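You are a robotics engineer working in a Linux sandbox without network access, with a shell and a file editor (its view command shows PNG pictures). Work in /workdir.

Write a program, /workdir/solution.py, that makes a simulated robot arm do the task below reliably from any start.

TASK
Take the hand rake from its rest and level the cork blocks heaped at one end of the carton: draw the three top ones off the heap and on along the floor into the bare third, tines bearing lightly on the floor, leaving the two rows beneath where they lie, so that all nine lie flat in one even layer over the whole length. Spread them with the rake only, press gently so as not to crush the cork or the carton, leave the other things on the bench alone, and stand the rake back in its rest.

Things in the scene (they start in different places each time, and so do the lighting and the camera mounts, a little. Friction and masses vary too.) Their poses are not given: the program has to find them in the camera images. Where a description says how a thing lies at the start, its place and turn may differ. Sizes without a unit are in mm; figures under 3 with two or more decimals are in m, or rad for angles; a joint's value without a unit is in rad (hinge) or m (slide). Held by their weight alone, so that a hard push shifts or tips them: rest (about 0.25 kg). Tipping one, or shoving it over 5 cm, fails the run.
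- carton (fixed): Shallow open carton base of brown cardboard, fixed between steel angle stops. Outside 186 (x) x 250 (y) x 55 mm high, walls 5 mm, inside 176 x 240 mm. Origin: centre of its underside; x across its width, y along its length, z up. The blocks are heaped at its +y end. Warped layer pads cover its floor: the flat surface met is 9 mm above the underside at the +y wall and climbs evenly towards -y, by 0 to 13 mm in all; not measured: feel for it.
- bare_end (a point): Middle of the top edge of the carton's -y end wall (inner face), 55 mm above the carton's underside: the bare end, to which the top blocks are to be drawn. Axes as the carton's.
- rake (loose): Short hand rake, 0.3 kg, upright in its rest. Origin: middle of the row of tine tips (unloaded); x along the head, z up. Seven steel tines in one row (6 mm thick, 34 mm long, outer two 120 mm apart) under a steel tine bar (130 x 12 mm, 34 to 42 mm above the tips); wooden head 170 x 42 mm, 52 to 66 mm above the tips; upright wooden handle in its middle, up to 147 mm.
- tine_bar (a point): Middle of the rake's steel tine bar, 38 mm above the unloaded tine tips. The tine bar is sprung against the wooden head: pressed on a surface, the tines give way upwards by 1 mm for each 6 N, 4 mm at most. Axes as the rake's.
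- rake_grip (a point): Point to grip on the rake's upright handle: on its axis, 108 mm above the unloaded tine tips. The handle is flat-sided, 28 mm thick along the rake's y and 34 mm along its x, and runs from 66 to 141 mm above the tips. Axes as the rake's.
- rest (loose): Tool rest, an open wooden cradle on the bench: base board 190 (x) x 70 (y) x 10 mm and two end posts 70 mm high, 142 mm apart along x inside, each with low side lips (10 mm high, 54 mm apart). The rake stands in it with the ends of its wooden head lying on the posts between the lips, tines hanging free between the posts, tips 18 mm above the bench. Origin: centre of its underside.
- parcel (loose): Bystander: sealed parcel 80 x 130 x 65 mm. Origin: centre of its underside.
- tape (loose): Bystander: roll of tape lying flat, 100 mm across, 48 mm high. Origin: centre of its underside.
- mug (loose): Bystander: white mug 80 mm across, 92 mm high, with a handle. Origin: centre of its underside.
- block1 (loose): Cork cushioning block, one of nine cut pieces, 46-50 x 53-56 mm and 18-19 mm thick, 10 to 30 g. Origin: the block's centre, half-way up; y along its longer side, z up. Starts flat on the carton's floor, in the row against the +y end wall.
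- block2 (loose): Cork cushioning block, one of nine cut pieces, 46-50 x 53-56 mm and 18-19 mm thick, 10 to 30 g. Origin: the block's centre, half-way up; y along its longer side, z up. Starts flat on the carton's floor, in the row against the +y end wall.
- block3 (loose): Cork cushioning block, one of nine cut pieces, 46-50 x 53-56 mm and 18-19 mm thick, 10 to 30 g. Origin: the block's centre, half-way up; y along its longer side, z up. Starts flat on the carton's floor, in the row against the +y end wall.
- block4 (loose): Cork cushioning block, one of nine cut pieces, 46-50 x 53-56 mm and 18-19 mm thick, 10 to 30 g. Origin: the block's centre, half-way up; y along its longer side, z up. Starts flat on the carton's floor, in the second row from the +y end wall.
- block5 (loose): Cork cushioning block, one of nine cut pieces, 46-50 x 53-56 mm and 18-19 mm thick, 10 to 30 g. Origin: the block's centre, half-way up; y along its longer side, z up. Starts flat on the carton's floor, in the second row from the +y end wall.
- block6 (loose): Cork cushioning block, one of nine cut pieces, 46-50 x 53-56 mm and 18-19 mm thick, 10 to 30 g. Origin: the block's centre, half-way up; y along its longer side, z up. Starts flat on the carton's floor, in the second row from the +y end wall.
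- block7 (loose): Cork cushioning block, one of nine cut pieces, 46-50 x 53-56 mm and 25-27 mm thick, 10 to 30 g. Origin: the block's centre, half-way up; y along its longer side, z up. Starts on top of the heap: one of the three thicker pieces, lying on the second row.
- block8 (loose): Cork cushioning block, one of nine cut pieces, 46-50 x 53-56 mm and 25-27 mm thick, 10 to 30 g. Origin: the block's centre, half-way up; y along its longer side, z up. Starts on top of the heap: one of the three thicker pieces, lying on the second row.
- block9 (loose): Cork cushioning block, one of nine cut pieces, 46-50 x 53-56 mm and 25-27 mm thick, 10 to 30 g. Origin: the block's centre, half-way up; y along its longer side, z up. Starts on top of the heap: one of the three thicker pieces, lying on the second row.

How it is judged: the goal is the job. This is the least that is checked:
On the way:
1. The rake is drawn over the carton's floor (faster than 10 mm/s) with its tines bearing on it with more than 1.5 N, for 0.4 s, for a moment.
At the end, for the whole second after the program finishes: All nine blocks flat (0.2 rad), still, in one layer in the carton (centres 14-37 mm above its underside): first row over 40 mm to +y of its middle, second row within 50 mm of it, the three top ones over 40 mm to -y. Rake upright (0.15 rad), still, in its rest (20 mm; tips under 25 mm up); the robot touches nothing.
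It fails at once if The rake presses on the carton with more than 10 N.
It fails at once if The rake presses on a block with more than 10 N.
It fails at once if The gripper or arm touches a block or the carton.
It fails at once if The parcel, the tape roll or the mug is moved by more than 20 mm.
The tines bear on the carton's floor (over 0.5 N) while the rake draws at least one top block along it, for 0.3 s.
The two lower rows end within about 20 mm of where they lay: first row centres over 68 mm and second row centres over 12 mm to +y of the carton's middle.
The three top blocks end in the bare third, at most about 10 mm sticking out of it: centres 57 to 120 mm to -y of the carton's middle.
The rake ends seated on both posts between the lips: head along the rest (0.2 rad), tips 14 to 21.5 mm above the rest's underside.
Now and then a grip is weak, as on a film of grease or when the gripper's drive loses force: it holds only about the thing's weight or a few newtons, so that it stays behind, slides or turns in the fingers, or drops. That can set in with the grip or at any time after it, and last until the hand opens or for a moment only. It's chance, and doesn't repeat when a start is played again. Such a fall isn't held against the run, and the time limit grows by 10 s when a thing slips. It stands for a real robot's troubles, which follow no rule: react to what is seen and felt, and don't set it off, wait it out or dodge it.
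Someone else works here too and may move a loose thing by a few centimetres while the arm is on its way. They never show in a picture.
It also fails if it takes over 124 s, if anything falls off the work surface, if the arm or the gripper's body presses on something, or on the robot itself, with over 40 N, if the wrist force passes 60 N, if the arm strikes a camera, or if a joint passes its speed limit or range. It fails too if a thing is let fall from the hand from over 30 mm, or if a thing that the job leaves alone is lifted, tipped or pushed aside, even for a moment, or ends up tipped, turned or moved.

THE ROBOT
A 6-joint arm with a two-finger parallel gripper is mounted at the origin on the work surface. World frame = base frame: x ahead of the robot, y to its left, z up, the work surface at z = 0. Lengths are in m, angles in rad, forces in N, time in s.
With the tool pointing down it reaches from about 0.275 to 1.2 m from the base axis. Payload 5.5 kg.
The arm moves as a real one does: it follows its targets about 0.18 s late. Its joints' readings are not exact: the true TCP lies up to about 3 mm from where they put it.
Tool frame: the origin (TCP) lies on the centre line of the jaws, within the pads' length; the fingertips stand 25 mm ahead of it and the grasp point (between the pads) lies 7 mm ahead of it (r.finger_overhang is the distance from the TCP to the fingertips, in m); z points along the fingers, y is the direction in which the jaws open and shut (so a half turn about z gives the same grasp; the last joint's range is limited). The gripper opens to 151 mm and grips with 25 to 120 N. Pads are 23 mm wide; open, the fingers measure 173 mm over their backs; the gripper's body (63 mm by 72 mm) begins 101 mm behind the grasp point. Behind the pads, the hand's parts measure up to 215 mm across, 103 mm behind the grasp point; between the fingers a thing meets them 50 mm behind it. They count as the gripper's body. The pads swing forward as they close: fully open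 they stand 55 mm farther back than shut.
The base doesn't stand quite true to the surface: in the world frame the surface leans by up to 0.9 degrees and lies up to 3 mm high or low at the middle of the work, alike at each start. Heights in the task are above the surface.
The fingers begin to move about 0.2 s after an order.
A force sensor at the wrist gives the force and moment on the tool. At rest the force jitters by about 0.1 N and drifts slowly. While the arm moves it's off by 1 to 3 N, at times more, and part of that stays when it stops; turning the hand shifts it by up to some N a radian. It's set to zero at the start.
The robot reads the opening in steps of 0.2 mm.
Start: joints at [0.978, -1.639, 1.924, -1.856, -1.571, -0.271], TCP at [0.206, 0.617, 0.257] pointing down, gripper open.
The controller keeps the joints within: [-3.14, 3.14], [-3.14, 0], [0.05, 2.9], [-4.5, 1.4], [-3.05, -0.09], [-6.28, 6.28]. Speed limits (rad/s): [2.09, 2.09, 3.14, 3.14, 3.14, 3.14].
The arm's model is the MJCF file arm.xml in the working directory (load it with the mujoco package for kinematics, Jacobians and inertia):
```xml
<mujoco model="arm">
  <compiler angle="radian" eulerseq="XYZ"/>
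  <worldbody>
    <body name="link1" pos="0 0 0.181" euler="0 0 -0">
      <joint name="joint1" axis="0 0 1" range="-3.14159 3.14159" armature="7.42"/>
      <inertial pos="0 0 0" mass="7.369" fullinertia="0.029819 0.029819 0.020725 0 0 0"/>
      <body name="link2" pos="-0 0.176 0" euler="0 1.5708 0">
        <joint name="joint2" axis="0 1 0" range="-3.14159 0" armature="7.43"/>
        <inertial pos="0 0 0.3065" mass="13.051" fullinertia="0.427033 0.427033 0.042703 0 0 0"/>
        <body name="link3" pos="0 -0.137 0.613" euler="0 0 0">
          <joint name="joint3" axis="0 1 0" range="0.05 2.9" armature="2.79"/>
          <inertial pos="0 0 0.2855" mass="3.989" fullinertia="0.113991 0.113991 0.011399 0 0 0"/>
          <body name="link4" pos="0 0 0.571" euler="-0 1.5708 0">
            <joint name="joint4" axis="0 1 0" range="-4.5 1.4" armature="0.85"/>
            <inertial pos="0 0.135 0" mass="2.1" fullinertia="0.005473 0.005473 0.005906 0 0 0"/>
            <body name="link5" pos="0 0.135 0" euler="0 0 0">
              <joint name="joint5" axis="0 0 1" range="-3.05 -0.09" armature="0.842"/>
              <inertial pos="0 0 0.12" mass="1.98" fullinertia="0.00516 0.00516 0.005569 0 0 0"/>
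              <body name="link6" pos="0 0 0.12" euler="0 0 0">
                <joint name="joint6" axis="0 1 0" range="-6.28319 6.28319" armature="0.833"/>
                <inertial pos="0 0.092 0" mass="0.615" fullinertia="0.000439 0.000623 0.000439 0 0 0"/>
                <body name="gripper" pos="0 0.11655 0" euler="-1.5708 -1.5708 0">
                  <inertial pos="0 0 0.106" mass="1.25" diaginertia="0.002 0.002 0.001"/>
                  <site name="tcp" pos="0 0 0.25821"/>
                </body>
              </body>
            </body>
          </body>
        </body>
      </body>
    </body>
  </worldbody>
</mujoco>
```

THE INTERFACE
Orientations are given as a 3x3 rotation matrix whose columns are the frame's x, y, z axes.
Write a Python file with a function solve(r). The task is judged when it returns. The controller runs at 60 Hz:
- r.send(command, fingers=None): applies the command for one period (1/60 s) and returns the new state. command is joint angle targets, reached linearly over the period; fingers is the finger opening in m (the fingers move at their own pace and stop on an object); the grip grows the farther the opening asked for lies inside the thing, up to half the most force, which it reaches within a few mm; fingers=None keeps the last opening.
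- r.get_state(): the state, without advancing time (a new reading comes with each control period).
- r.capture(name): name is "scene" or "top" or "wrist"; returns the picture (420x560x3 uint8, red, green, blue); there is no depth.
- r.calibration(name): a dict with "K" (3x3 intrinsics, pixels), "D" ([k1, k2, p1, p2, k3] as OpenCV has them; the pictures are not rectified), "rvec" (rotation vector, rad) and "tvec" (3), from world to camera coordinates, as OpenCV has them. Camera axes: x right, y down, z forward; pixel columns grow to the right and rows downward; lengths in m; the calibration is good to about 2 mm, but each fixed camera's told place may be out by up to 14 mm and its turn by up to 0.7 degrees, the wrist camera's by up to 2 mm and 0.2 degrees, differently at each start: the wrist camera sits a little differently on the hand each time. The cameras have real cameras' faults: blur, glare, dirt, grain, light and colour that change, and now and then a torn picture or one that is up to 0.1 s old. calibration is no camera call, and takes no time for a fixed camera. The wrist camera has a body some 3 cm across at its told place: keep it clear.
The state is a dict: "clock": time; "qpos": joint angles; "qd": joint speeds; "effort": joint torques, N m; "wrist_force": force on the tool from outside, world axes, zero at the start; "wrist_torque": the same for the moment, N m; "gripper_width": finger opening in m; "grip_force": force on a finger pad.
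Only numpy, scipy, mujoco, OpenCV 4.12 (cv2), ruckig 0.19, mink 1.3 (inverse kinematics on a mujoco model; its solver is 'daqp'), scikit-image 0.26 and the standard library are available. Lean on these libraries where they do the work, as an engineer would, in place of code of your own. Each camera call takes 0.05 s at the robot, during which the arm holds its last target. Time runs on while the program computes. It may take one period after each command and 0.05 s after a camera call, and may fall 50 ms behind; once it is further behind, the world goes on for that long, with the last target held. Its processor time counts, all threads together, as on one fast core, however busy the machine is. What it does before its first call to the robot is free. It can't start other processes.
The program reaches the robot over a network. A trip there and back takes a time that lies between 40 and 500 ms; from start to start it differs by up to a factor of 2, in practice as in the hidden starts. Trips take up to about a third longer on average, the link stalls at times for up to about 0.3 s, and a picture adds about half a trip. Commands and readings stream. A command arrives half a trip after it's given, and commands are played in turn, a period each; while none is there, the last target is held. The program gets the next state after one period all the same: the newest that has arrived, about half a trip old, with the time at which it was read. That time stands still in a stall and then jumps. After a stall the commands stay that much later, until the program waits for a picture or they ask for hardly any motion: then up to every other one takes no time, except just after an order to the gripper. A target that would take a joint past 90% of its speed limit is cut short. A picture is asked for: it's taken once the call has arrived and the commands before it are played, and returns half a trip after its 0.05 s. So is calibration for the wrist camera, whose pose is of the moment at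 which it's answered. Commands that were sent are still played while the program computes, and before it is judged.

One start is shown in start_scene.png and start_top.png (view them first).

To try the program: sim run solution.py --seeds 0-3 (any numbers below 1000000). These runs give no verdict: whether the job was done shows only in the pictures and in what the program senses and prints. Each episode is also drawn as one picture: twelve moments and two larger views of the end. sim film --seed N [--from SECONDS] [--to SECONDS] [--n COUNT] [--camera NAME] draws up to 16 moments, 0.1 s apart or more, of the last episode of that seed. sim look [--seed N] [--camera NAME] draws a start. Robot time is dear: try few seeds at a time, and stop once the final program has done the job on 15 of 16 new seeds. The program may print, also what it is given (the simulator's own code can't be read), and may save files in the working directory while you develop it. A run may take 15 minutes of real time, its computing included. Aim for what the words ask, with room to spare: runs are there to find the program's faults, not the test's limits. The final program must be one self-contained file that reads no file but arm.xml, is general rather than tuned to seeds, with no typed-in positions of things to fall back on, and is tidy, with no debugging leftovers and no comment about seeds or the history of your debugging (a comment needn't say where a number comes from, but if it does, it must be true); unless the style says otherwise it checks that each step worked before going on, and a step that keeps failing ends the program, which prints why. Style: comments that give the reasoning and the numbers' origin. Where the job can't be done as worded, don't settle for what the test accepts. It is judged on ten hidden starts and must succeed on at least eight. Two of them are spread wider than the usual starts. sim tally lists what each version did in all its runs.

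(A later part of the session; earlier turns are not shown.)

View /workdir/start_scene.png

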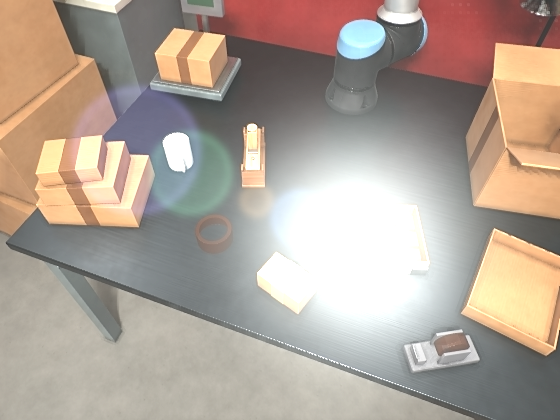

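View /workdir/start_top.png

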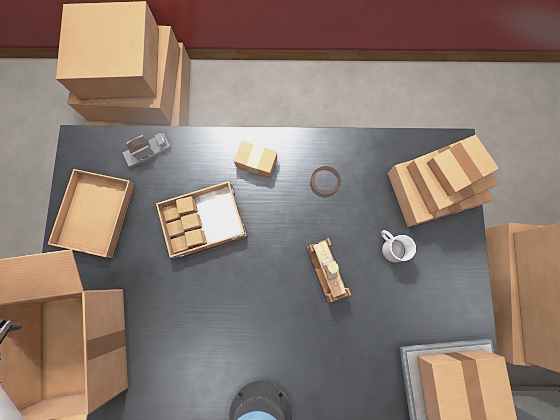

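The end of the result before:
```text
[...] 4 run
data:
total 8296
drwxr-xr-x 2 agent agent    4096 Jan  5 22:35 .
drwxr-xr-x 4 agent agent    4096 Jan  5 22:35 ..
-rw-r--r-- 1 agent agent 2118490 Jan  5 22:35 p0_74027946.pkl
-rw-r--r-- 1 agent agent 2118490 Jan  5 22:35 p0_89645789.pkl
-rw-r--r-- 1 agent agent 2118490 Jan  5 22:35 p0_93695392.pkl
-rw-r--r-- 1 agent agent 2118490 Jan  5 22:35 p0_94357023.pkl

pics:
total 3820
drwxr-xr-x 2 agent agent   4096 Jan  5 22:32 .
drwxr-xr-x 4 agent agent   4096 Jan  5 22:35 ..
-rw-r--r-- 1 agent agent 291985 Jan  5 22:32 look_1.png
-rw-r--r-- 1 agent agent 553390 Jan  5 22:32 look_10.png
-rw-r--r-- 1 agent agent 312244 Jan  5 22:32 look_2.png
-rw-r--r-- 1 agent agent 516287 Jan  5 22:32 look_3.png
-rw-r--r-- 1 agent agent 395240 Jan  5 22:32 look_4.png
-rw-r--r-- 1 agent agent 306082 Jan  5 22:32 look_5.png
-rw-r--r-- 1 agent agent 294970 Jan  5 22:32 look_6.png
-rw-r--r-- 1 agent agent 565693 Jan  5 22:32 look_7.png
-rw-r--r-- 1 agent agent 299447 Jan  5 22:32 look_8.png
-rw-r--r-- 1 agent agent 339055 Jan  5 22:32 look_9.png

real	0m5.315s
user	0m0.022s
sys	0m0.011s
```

```bash
cd /workdir; cat > t.py <<'E'
import numpy as np, pickle, glob, cv2, mujoco
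np.set_printoptions(precision=4,suppress=True)
m=mujoco.MjModel.from_xml_path('arm.xml');D=mujoco.MjData(m)
out=[]
for f in sorted(glob.glob('data/p0*')):
    d=pickle.load(open(f,'rb'))
    D.qpos[:]=d['s']['qpos'];mujoco.mj_kinematics(m,D);p=D.site_xpos[0];R=D.site_xmat[0].reshape(3,3)
    for c in('top','scene','wrist'):
        k=d[c][1];Rc=cv2.Rodrigues(k['rvec'])[0];C=-Rc.T@k['tvec'];print(c,C)
    print(p,R,'\n',R.T@(C-p),'\n',R.T@Rc.T)
    k=d['top'][1]
    X,Y=np.meshgrid(np.arange(1.0,.2,-.002),np.arange(.8,-.8,-.002),indexing='ij')
    uv=cv2.projectPoints(np.stack([X,Y,0*X+.055],-1).reshape(-1,3),k['rvec'],k['tvec'],k['K'],k['D'])[0].reshape(*X.shape,2).astype('f')
    out.append(cv2.remap(d['top'][0],uv,None,cv2.INTER_CUBIC)[...,::-1])
cv2.imwrite('m.png',np.vstack([np.hstack(out[:2]),np.hstack(out[2:])]))
E
python t.py
```

View /workdir/m.png

```text
top [ 0.3833 -0.0415  1.2526]
scene [1.3168 0.2063 1.005 ]
wrist [0.2367 0.6986 0.4561]
[0.2056 0.6166 0.257 ] [[ 0.3163  0.9487  0.    ]
 [ 0.9487 -0.3163 -0.    ]
 [-0.      0.     -1.    ]] 
 [ 0.0876  0.0036 -0.1991] 
 [[-0.0004 -0.945  -0.3269]
 [ 1.     -0.0005  0.0003]
 [-0.0005 -0.3269  0.945 ]]
top [ 0.3965 -0.0569  1.2494]
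scene [1.3193 0.1912 1.0077]
wrist [0.2367 0.6986 0.4561]
[0.2056 0.6166 0.257 ] [[ 0.3163  0.9487 -0.    ]
 [ 0.9487 -0.3163 -0.    ]
 [-0.      0.     -1.    ]] 
 [ 0.0876  0.0036 -0.1991] 
 [[-0.0004 -0.945  -0.327 ]
 [ 1.     -0.0005  0.0003]
 [-0.0005 -0.327   0.945 ]]
top [ 0.3931 -0.0672  1.2212]
scene [1.3009 0.1921 1.0281]
wrist [0.2367 0.6986 0.4561]
[0.2056 0.6166 0.257 ] [[ 0.3163  0.9487  0.    ]
 [ 0.9487 -0.3163 -0.    ]
 [-0.      0.     -1.    ]] 
 [ 0.0876  0.0036 -0.1991] 
 [[-0.0004 -0.945  -0.3269]
 [ 1.     -0.0005  0.0003]
 [-0.0005 -0.3269  0.945 ]]
top [ 0.3649 -0.054   1.2368]
scene [1.3072 0.1711 0.9835]
wrist [0.2367 0.6986 0.4561]
[0.2056 0.6166 0.257 ] [[ 0.3163  0.9487  0.    ]
 [ 0.9487 -0.3163 -0.    ]
 [-0.      0.     -1.    ]] 
 [ 0.0876  0.0036 -0.1991] 
 [[-0.0004 -0.945  -0.327 ]
 [ 1.     -0.0005  0.0003]
 [-0.0005 -0.3269  0.945 ]]
```

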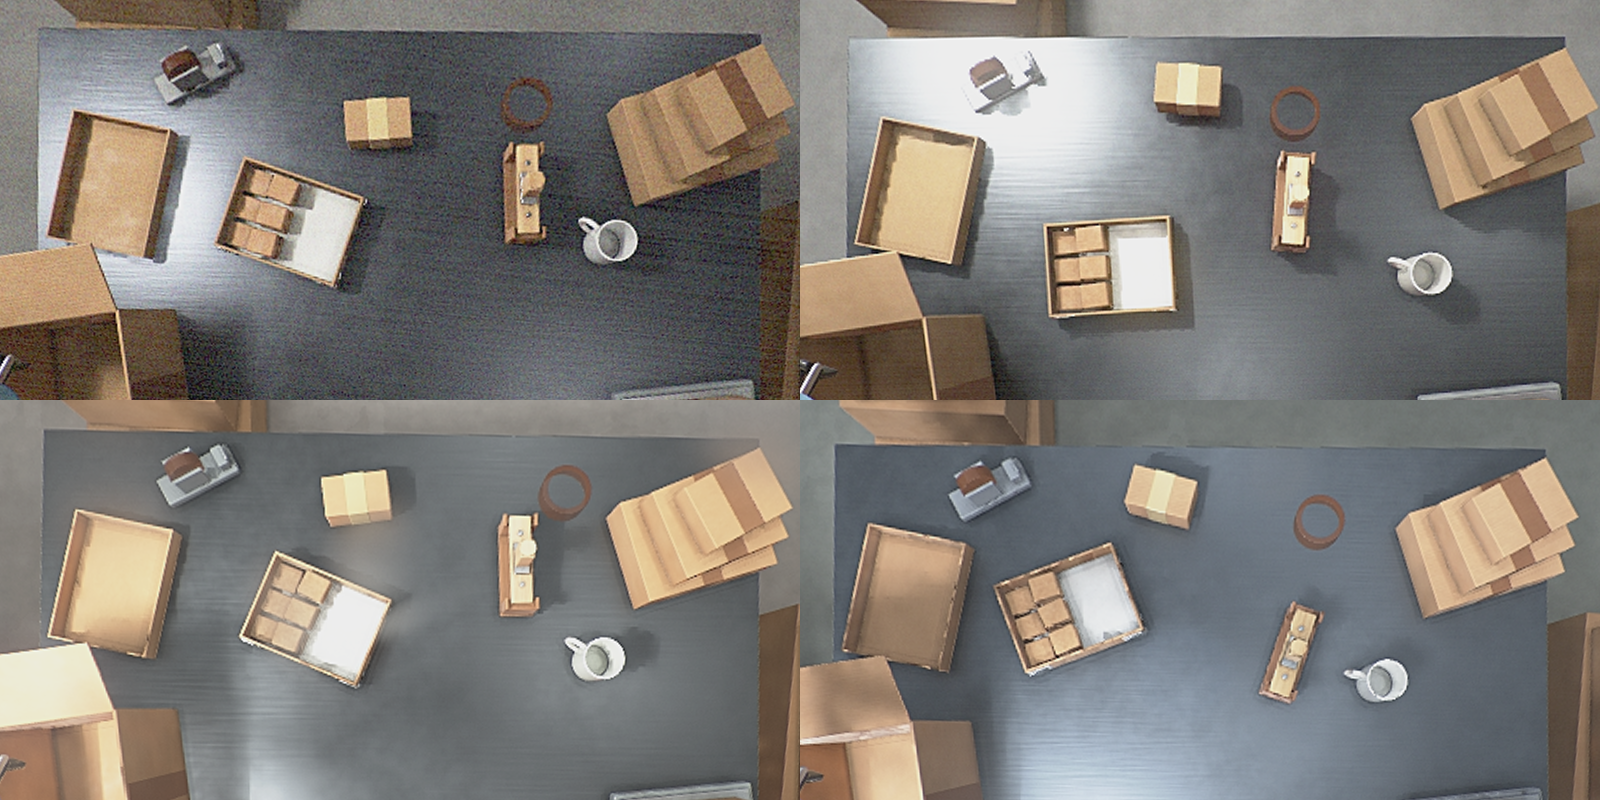

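```bash
cd /workdir; cat > base.py <<'E'
import cv2
import mujoco
import numpy as np
from scipy.spatial.transform import Rotation
cv2.setNumThreads(1)
DT=1/60; MM=1e-3
def pose(p=(0,0,0),yaw=0.,R=None):
    T=np.eye(4); T[:3,3]=p
    T[:3,:3]=Rotation.from_rotvec([0,0,yaw]).as_matrix() if R is None else R
    return T
def yaw_of(T): return np.arctan2(T[1,0],T[0,0])
DOWN=np.diag([1.,-1,-1,1])
inv=np.linalg.inv
class View:
    def __init__(s,img,cal):
        s.img=img;s.K=cal['K'];s.D=cal['D'];s.W=pose(np.ravel(cal['tvec']),R=cv2.Rodrigues(np.asarray(cal['rvec']))[0]);s.eye=inv(s.W)[:3,3]
    def project(s,P):
        c=P@s.W[:3,:3].T+s.W[:3,3]; z=np.maximum(c[...,2],1e-3)
        x,y=c[...,0]/z,c[...,1]/z; k1,k2,p1,p2,k3=s.D
        r=np.minimum(x*x+y*y,1.3); g=1+r*(k1+r*(k2+r*k3))
        return np.stack([s.K[0,0]*(x*g+2*p1*x*y+p2*(r+2*x*x))+s.K[0,2],s.K[1,1]*(y*g+p1*(r+2*y*y)+2*p2*x*y)+s.K[1,2]],-1)
class Arm:
    def __init__(s,r):
        s.r=r;s.m=mujoco.MjModel.from_xml_path('arm.xml');s.d=mujoco.MjData(s.m)
        s.state=r.get_state();s.q=s.state['qpos'].copy();s.T=s.fk(s.q);s.log=[]
    def fk(s,q):
        s.d.qpos[:]=q;mujoco.mj_kinematics(s.m,s.d);return pose(s.d.site_xpos[0],R=s.d.site_xmat[0].reshape(3,3))
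    def ik(s,T,q):
        q=q.copy();J=np.zeros((6,6))
        for _ in range(20):
            C=s.fk(q);e=np.r_[T[:3,3]-C[:3,3],cv2.Rodrigues(T[:3,:3]@C[:3,:3].T)[0].ravel()]
            if np.abs(e).max()<1e-6:break
            mujoco.mj_comPos(s.m,s.d);mujoco.mj_jacSite(s.m,s.d,J[:3],J[3:],0);q+=np.linalg.solve(J,e)
        return q
    def step(s,T=None,fingers=None):
        if T is not None: s.q=s.ik(T,s.q);s.T=T
        s.state=st=s.r.send(s.q,fingers)
        s.log.append(np.r_[st['clock'],s.T[:3,3],s.fk(st['qpos'])[:3,3],st['wrist_force'],st['wrist_torque'],st['gripper_width'],st['grip_force']])
    def hold(s,t,fingers=None):
        for _ in range(int(t*60)):s.step(fingers=fingers)
    def move(s,T,v=.35,a=.8):
        A=s.T;dp=T[:3,3]-A[:3,3];w=Rotation.from_matrix(T[:3,:3]@A[:3,:3].T).as_rotvec();L=np.linalg.norm(dp)
        t=max(1.875*L/v,np.sqrt(5.8*L/a),1.875*np.linalg.norm(w)/1.3,.2);n=int(t*60)+1
        for i in range(1,n+1):
            u=i/n;u=u**3*(10-15*u+6*u*u);s.step(pose(A[:3,3]+u*dp,R=cv2.Rodrigues(u*w)[0]@A[:3,:3]))
CELL=.005
def rough(view,kind):
    xs,ys=np.arange(.1,1.1,CELL),np.arange(-.75,.75,CELL)
    X,Y=np.meshgrid(xs,ys,indexing='ij')
    uv=view.project(np.stack([X,Y,0*X+.05],-1)).astype('f')
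    im=cv2.remap(cv2.GaussianBlur(view.img,(0,0),.8),uv,None,cv2.INTER_LINEAR).astype('f')
    brown=np.clip(((im[...,0]-im[...,2])/(im[...,0]+20)-.04)/.12,0,1)
    white=np.clip((im.min(-1)-120)/80,0,1)*(1-brown)
    n=36 if kind=='carton' else 27
    U,V=np.meshgrid(*[np.arange(-n,n+1)*CELL/MM]*2,indexing='ij')
    best=np.full(X.shape,-9,'f');by=np.zeros(X.shape)
    for yaw in np.radians(np.arange(-180,180,6) if kind=='carton' else np.arange(-90,90,6)):
        x=U*np.cos(yaw)+V*np.sin(yaw);y=V*np.cos(yaw)-U*np.sin(yaw)
        box=lambda a,b:(abs(x)<a)&(abs(y)<b)
        mean=lambda m:(m/m.sum()).astype('f')
        if kind=='carton':
            sc=cv2.filter2D(brown,-1,(mean(box(93,125)&(y>15))+mean(box(95,127)&~box(86,118)))/3-mean(box(118,150)&~box(103,135))*.6)+cv2.filter2D(white,-1,mean(box(70,100)&(y<-15))/3)
        else:
            sc=cv2.filter2D(brown,-1,(mean(box(92,30))+mean(box(92,30)&(abs(x)>65)))/2-mean(box(120,60)&~box(103,43)))
        by[sc>best]=yaw;best=np.maximum(best,sc)
    out=[]
    for _ in range(3):
        i,j=np.unravel_index(best.argmax(),best.shape);out.append((float(best[i,j]),pose((xs[i],ys[j],0),by[i,j])))
        best[np.hypot(X-xs[i],Y-ys[j])<.1]=-9
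    return out
E
cat > t.py <<'E'
from base import *
import pickle,glob,time
for f in sorted(glob.glob('data/p0*')):
    d=pickle.load(open(f,'rb'))
    for c in('top','scene'):
      for k in('carton','rest'):
        t=time.time();o=rough(View(*d[c]),k)
        print(c,k,[(round(s,2),T[:2,3].round(3).tolist(),round(np.degrees(yaw_of(T)))) for s,T in o],round(time.time()-t,2))
E
python t.py
```

```text
top carton [(0.95, [0.555, 0.22], -18), (0.66, [0.6, 0.345], 162), (0.57, [0.635, 0.455], -18)] 0.28
top rest [(0.92, [0.615, -0.245], 0), (0.89, [0.485, -0.75], 0), (0.82, [0.345, -0.75], 0)] 0.1
scene carton [(0.57, [0.755, -0.155], -180), (0.53, [0.575, 0.215], -36), (0.5, [0.845, 0.555], 90)] 0.27
scene rest [(0.69, [0.63, -0.2], 0), (0.66, [0.1, -0.46], 0), (0.65, [0.74, 0.56], 78)] 0.09
top carton [(0.84, [0.465, 0.175], 6), (0.63, [0.755, 0.535], 84), (0.57, [0.945, 0.36], -90)] 0.27
top rest [(0.88, [0.595, -0.185], -6), (0.69, [0.46, 0.275], 6), (0.61, [0.69, -0.48], 18)] 0.09
scene carton [(0.53, [0.66, 0.56], 78), (0.49, [0.42, -0.39], 30), (0.46, [0.54, 0.17], 0)] 0.27
scene rest [(0.66, [0.76, 0.54], 78), (0.63, [0.1, -0.48], 0), (0.61, [0.63, -0.145], -12)] 0.09
top carton [(0.97, [0.565, 0.17], -24), (0.47, [0.615, 0.285], 156), (0.44, [0.1, -0.595], 0)] 0.27
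top rest [(0.89, [0.67, -0.235], 0), (0.87, [0.48, -0.75], 0), (0.8, [0.32, -0.75], 0)] 0.1
scene carton [(0.68, [0.555, 0.165], -30), (0.63, [0.62, 0.28], 150), (0.6, [0.765, 0.55], 78)] 0.27
scene rest [(0.6, [0.63, 0.155], 84), (0.59, [0.725, 0.555], 78), (0.59, [0.68, -0.205], 0)] 0.09
top carton [(0.96, [0.585, 0.26], 18), (0.47, [0.61, 0.6], -102), (0.43, [0.72, -0.505], 108)] 0.27
top rest [(0.97, [0.495, -0.18], -18), (0.69, [0.555, 0.35], 18), (0.65, [0.675, -0.455], 18)] 0.1
scene carton [(0.82, [0.615, 0.245], 24), (0.61, [0.325, 0.42], 12), (0.6, [0.565, 0.36], -156)] 0.27
scene rest [(0.68, [0.53, 0.59], 78), (0.68, [0.575, 0.33], 24), (0.67, [0.75, 0.545], 78)] 0.1
```

```bash
cd /workdir; python - <<'E'
s=open('base.py').read()
s=s.replace("    out=[]\n","    out=[]\n    best[:20]=best[-20:]=best[:,:25]=best[:,-25:]=-9\n")
open('base.py','w').write(s)
E
cat base.py > p1.py; cat >> p1.py <<'E'
import pickle
def solve(r):
    arm=Arm(r);shots=[]
    def shot(tag,c='wrist'):
        if c=='wrist':arm.hold(.5)
        im=r.capture(c);cal=r.calibration(c);arm.step();shots.append((tag,im,cal,arm.state));return View(im,cal)
    top=shot('top','top');C=rough(top,'carton')[0][1];S=rough(top,'rest')[0][1]
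    arm.move(pose((0,0,.08))@arm.T)
    arm.move(C@pose((0,0,.33))@DOWN);shot('carton')
    arm.move(C@pose((-.06,0,.19))@DOWN);shot('carton')
    arm.move(C@pose((-.06,-.1,.19))@DOWN);shot('carton')
    arm.move(S@pose((-.06,0.12,.24))@DOWN);shot('rest')
    arm.move(S@pose((-.06,0,.2))@DOWN);shot('rest')
    arm.move(S@pose((-.04,-.1,.19))@DOWN);shot('rest')
    arm.move(S@pose((0,0,.2),np.pi/2)@DOWN);shot('rest')
    arm.move(S@pose((0,0.03,.2),np.pi/2)@DOWN@pose(R=cv2.Rodrigues(np.array([0,-.6,0]))[0]));shot('rest')
    pickle.dump((shots,np.array(arm.log)),open('data/p1_%d.pkl'%(int(C[0,3]*1000)),'wb'))
E
sim run p1.py --seeds 1-2; python - <<'E'
import pickle,glob,cv2,numpy as np
for k,f in enumerate(sorted(glob.glob('/workdir/data/p1*'))):
    s,l=pickle.load(open(f,'rb'));I=[x[1][...,::-1] for x in s]
    cv2.imwrite(f'/workdir/m{k}.png',np.vstack([np.hstack(I[k*3:k*3+3]) for k in range(3)]))
E
```

View /workdir/m0.png

View /workdir/m1.png

```text
seed 1: ran (26.81 s, 0.42 s of it while the program computed)
  peaks (forces smoothed over 0.04 s; joint_speed as a share of its limit): {'wrist_N': 1.69, 'joint_speed': 0.44}
seed 2: ran (23.65 s, 0.42 s of it while the program computed)
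  peaks (forces smoothed over 0.04 s; joint_speed as a share of its limit): {'wrist_N': 1.73, 'joint_speed': 0.36}
seed 1 drawn, picture: /workdir/pics/film_6_1.png
seed 2 drawn, picture: /workdir/pics/film_6_2.png
2 run
```

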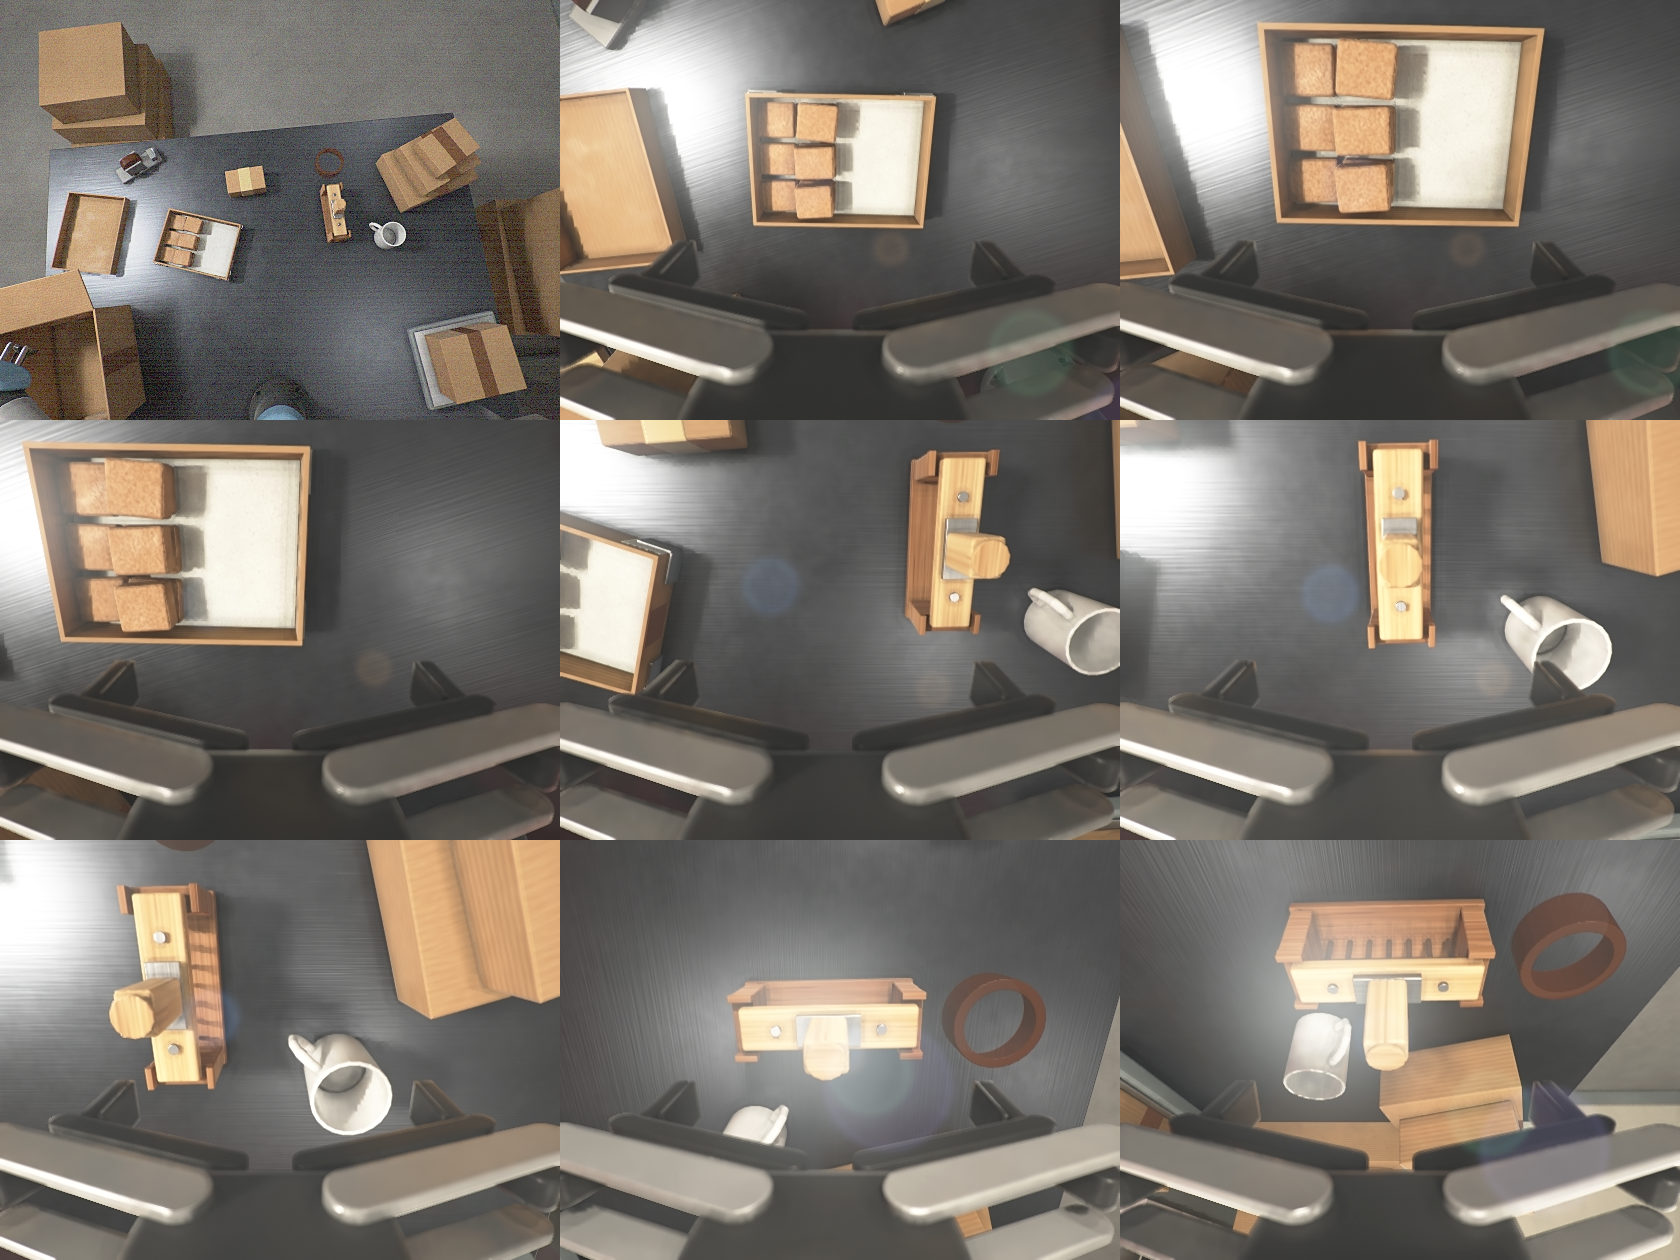

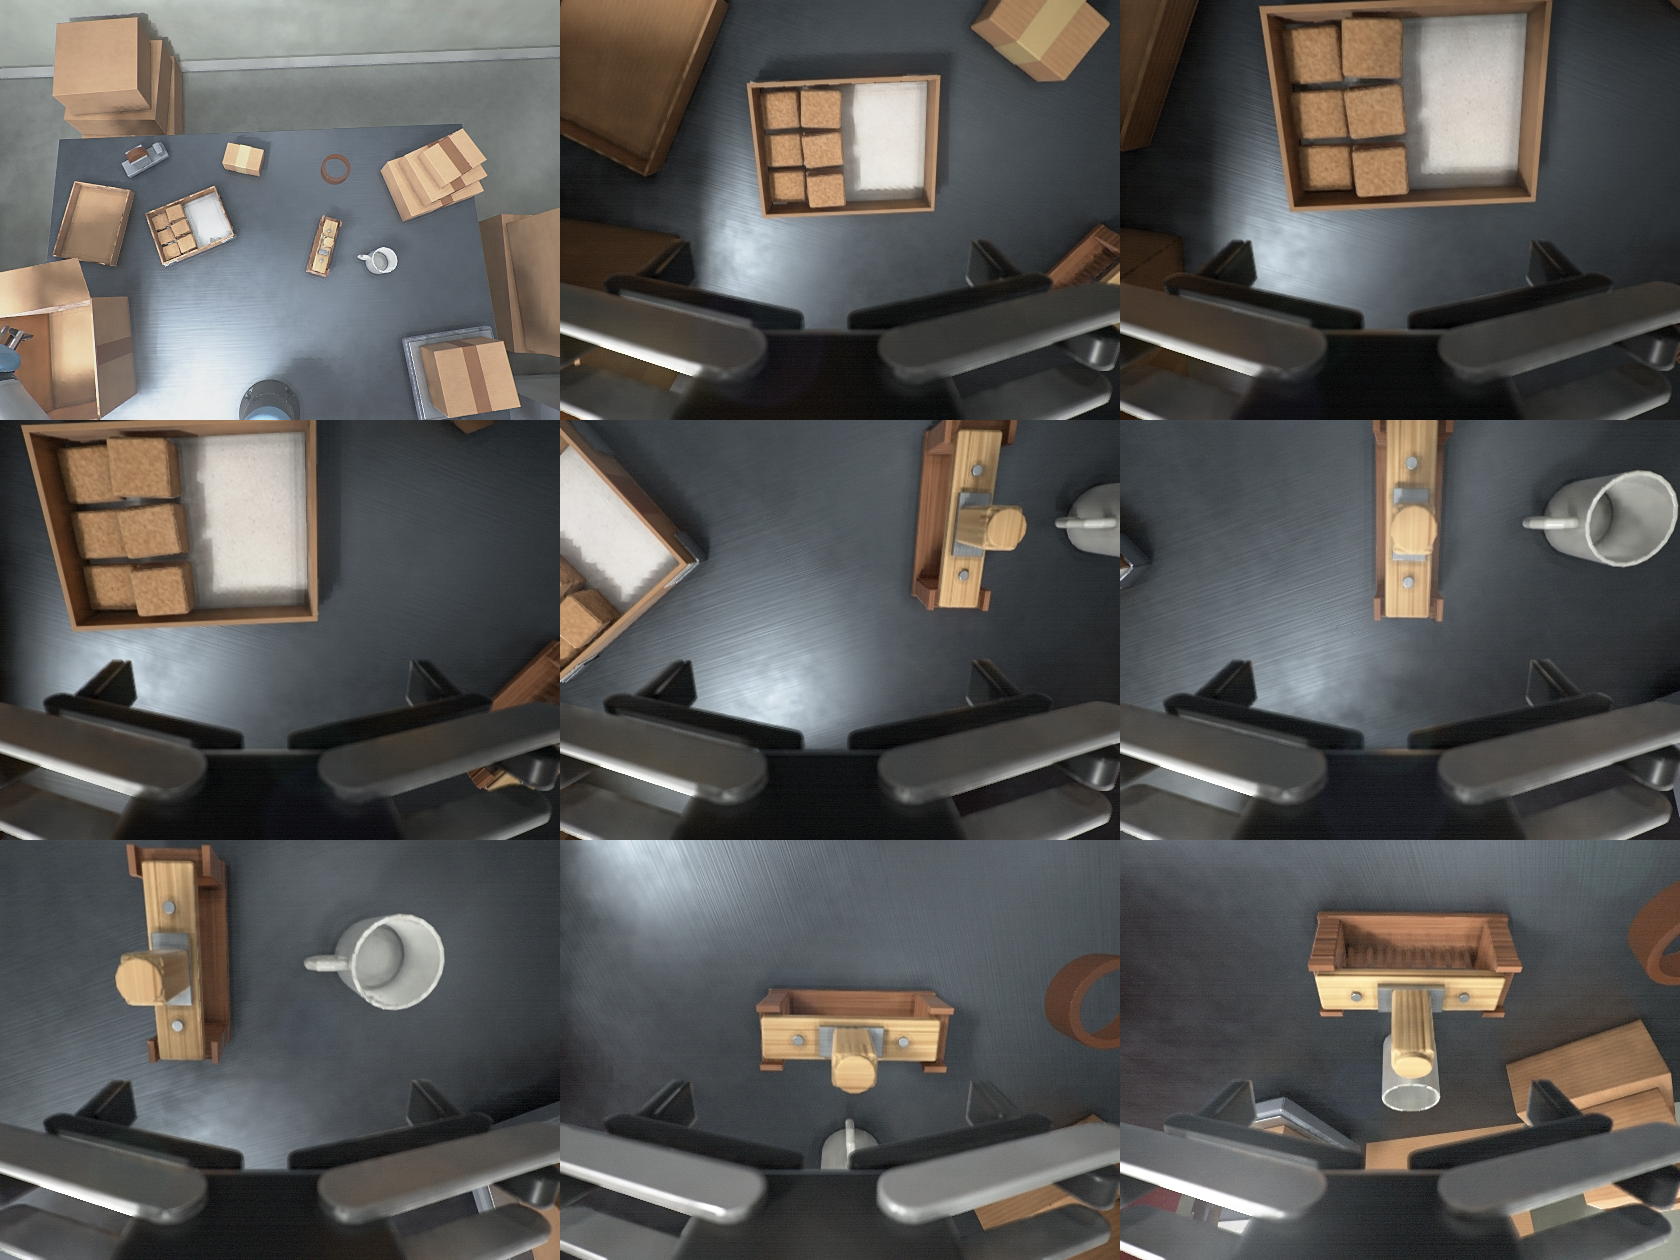

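```bash
cd /workdir; python - <<'E'
import pickle,glob,cv2,numpy as np
f=sorted(glob.glob('/workdir/data/p1*'))
a=pickle.load(open(f[0],'rb'))[0];b=pickle.load(open(f[1],'rb'))[0]
def c(s,i,x,y):return cv2.resize(s[i][1][y:y+240,x:x+240,::-1],None,fx=3.3,fy=3.3,interpolation=cv2.INTER_CUBIC)
cv2.imwrite('m.png',np.vstack([np.hstack([c(a,5,160,0),c(a,6,50,20)]),np.hstack([c(b,8,170,30),c(b,7,170,70)])]))
E
```

View /workdir/m.png

View /workdir/pics/film_6_1.png

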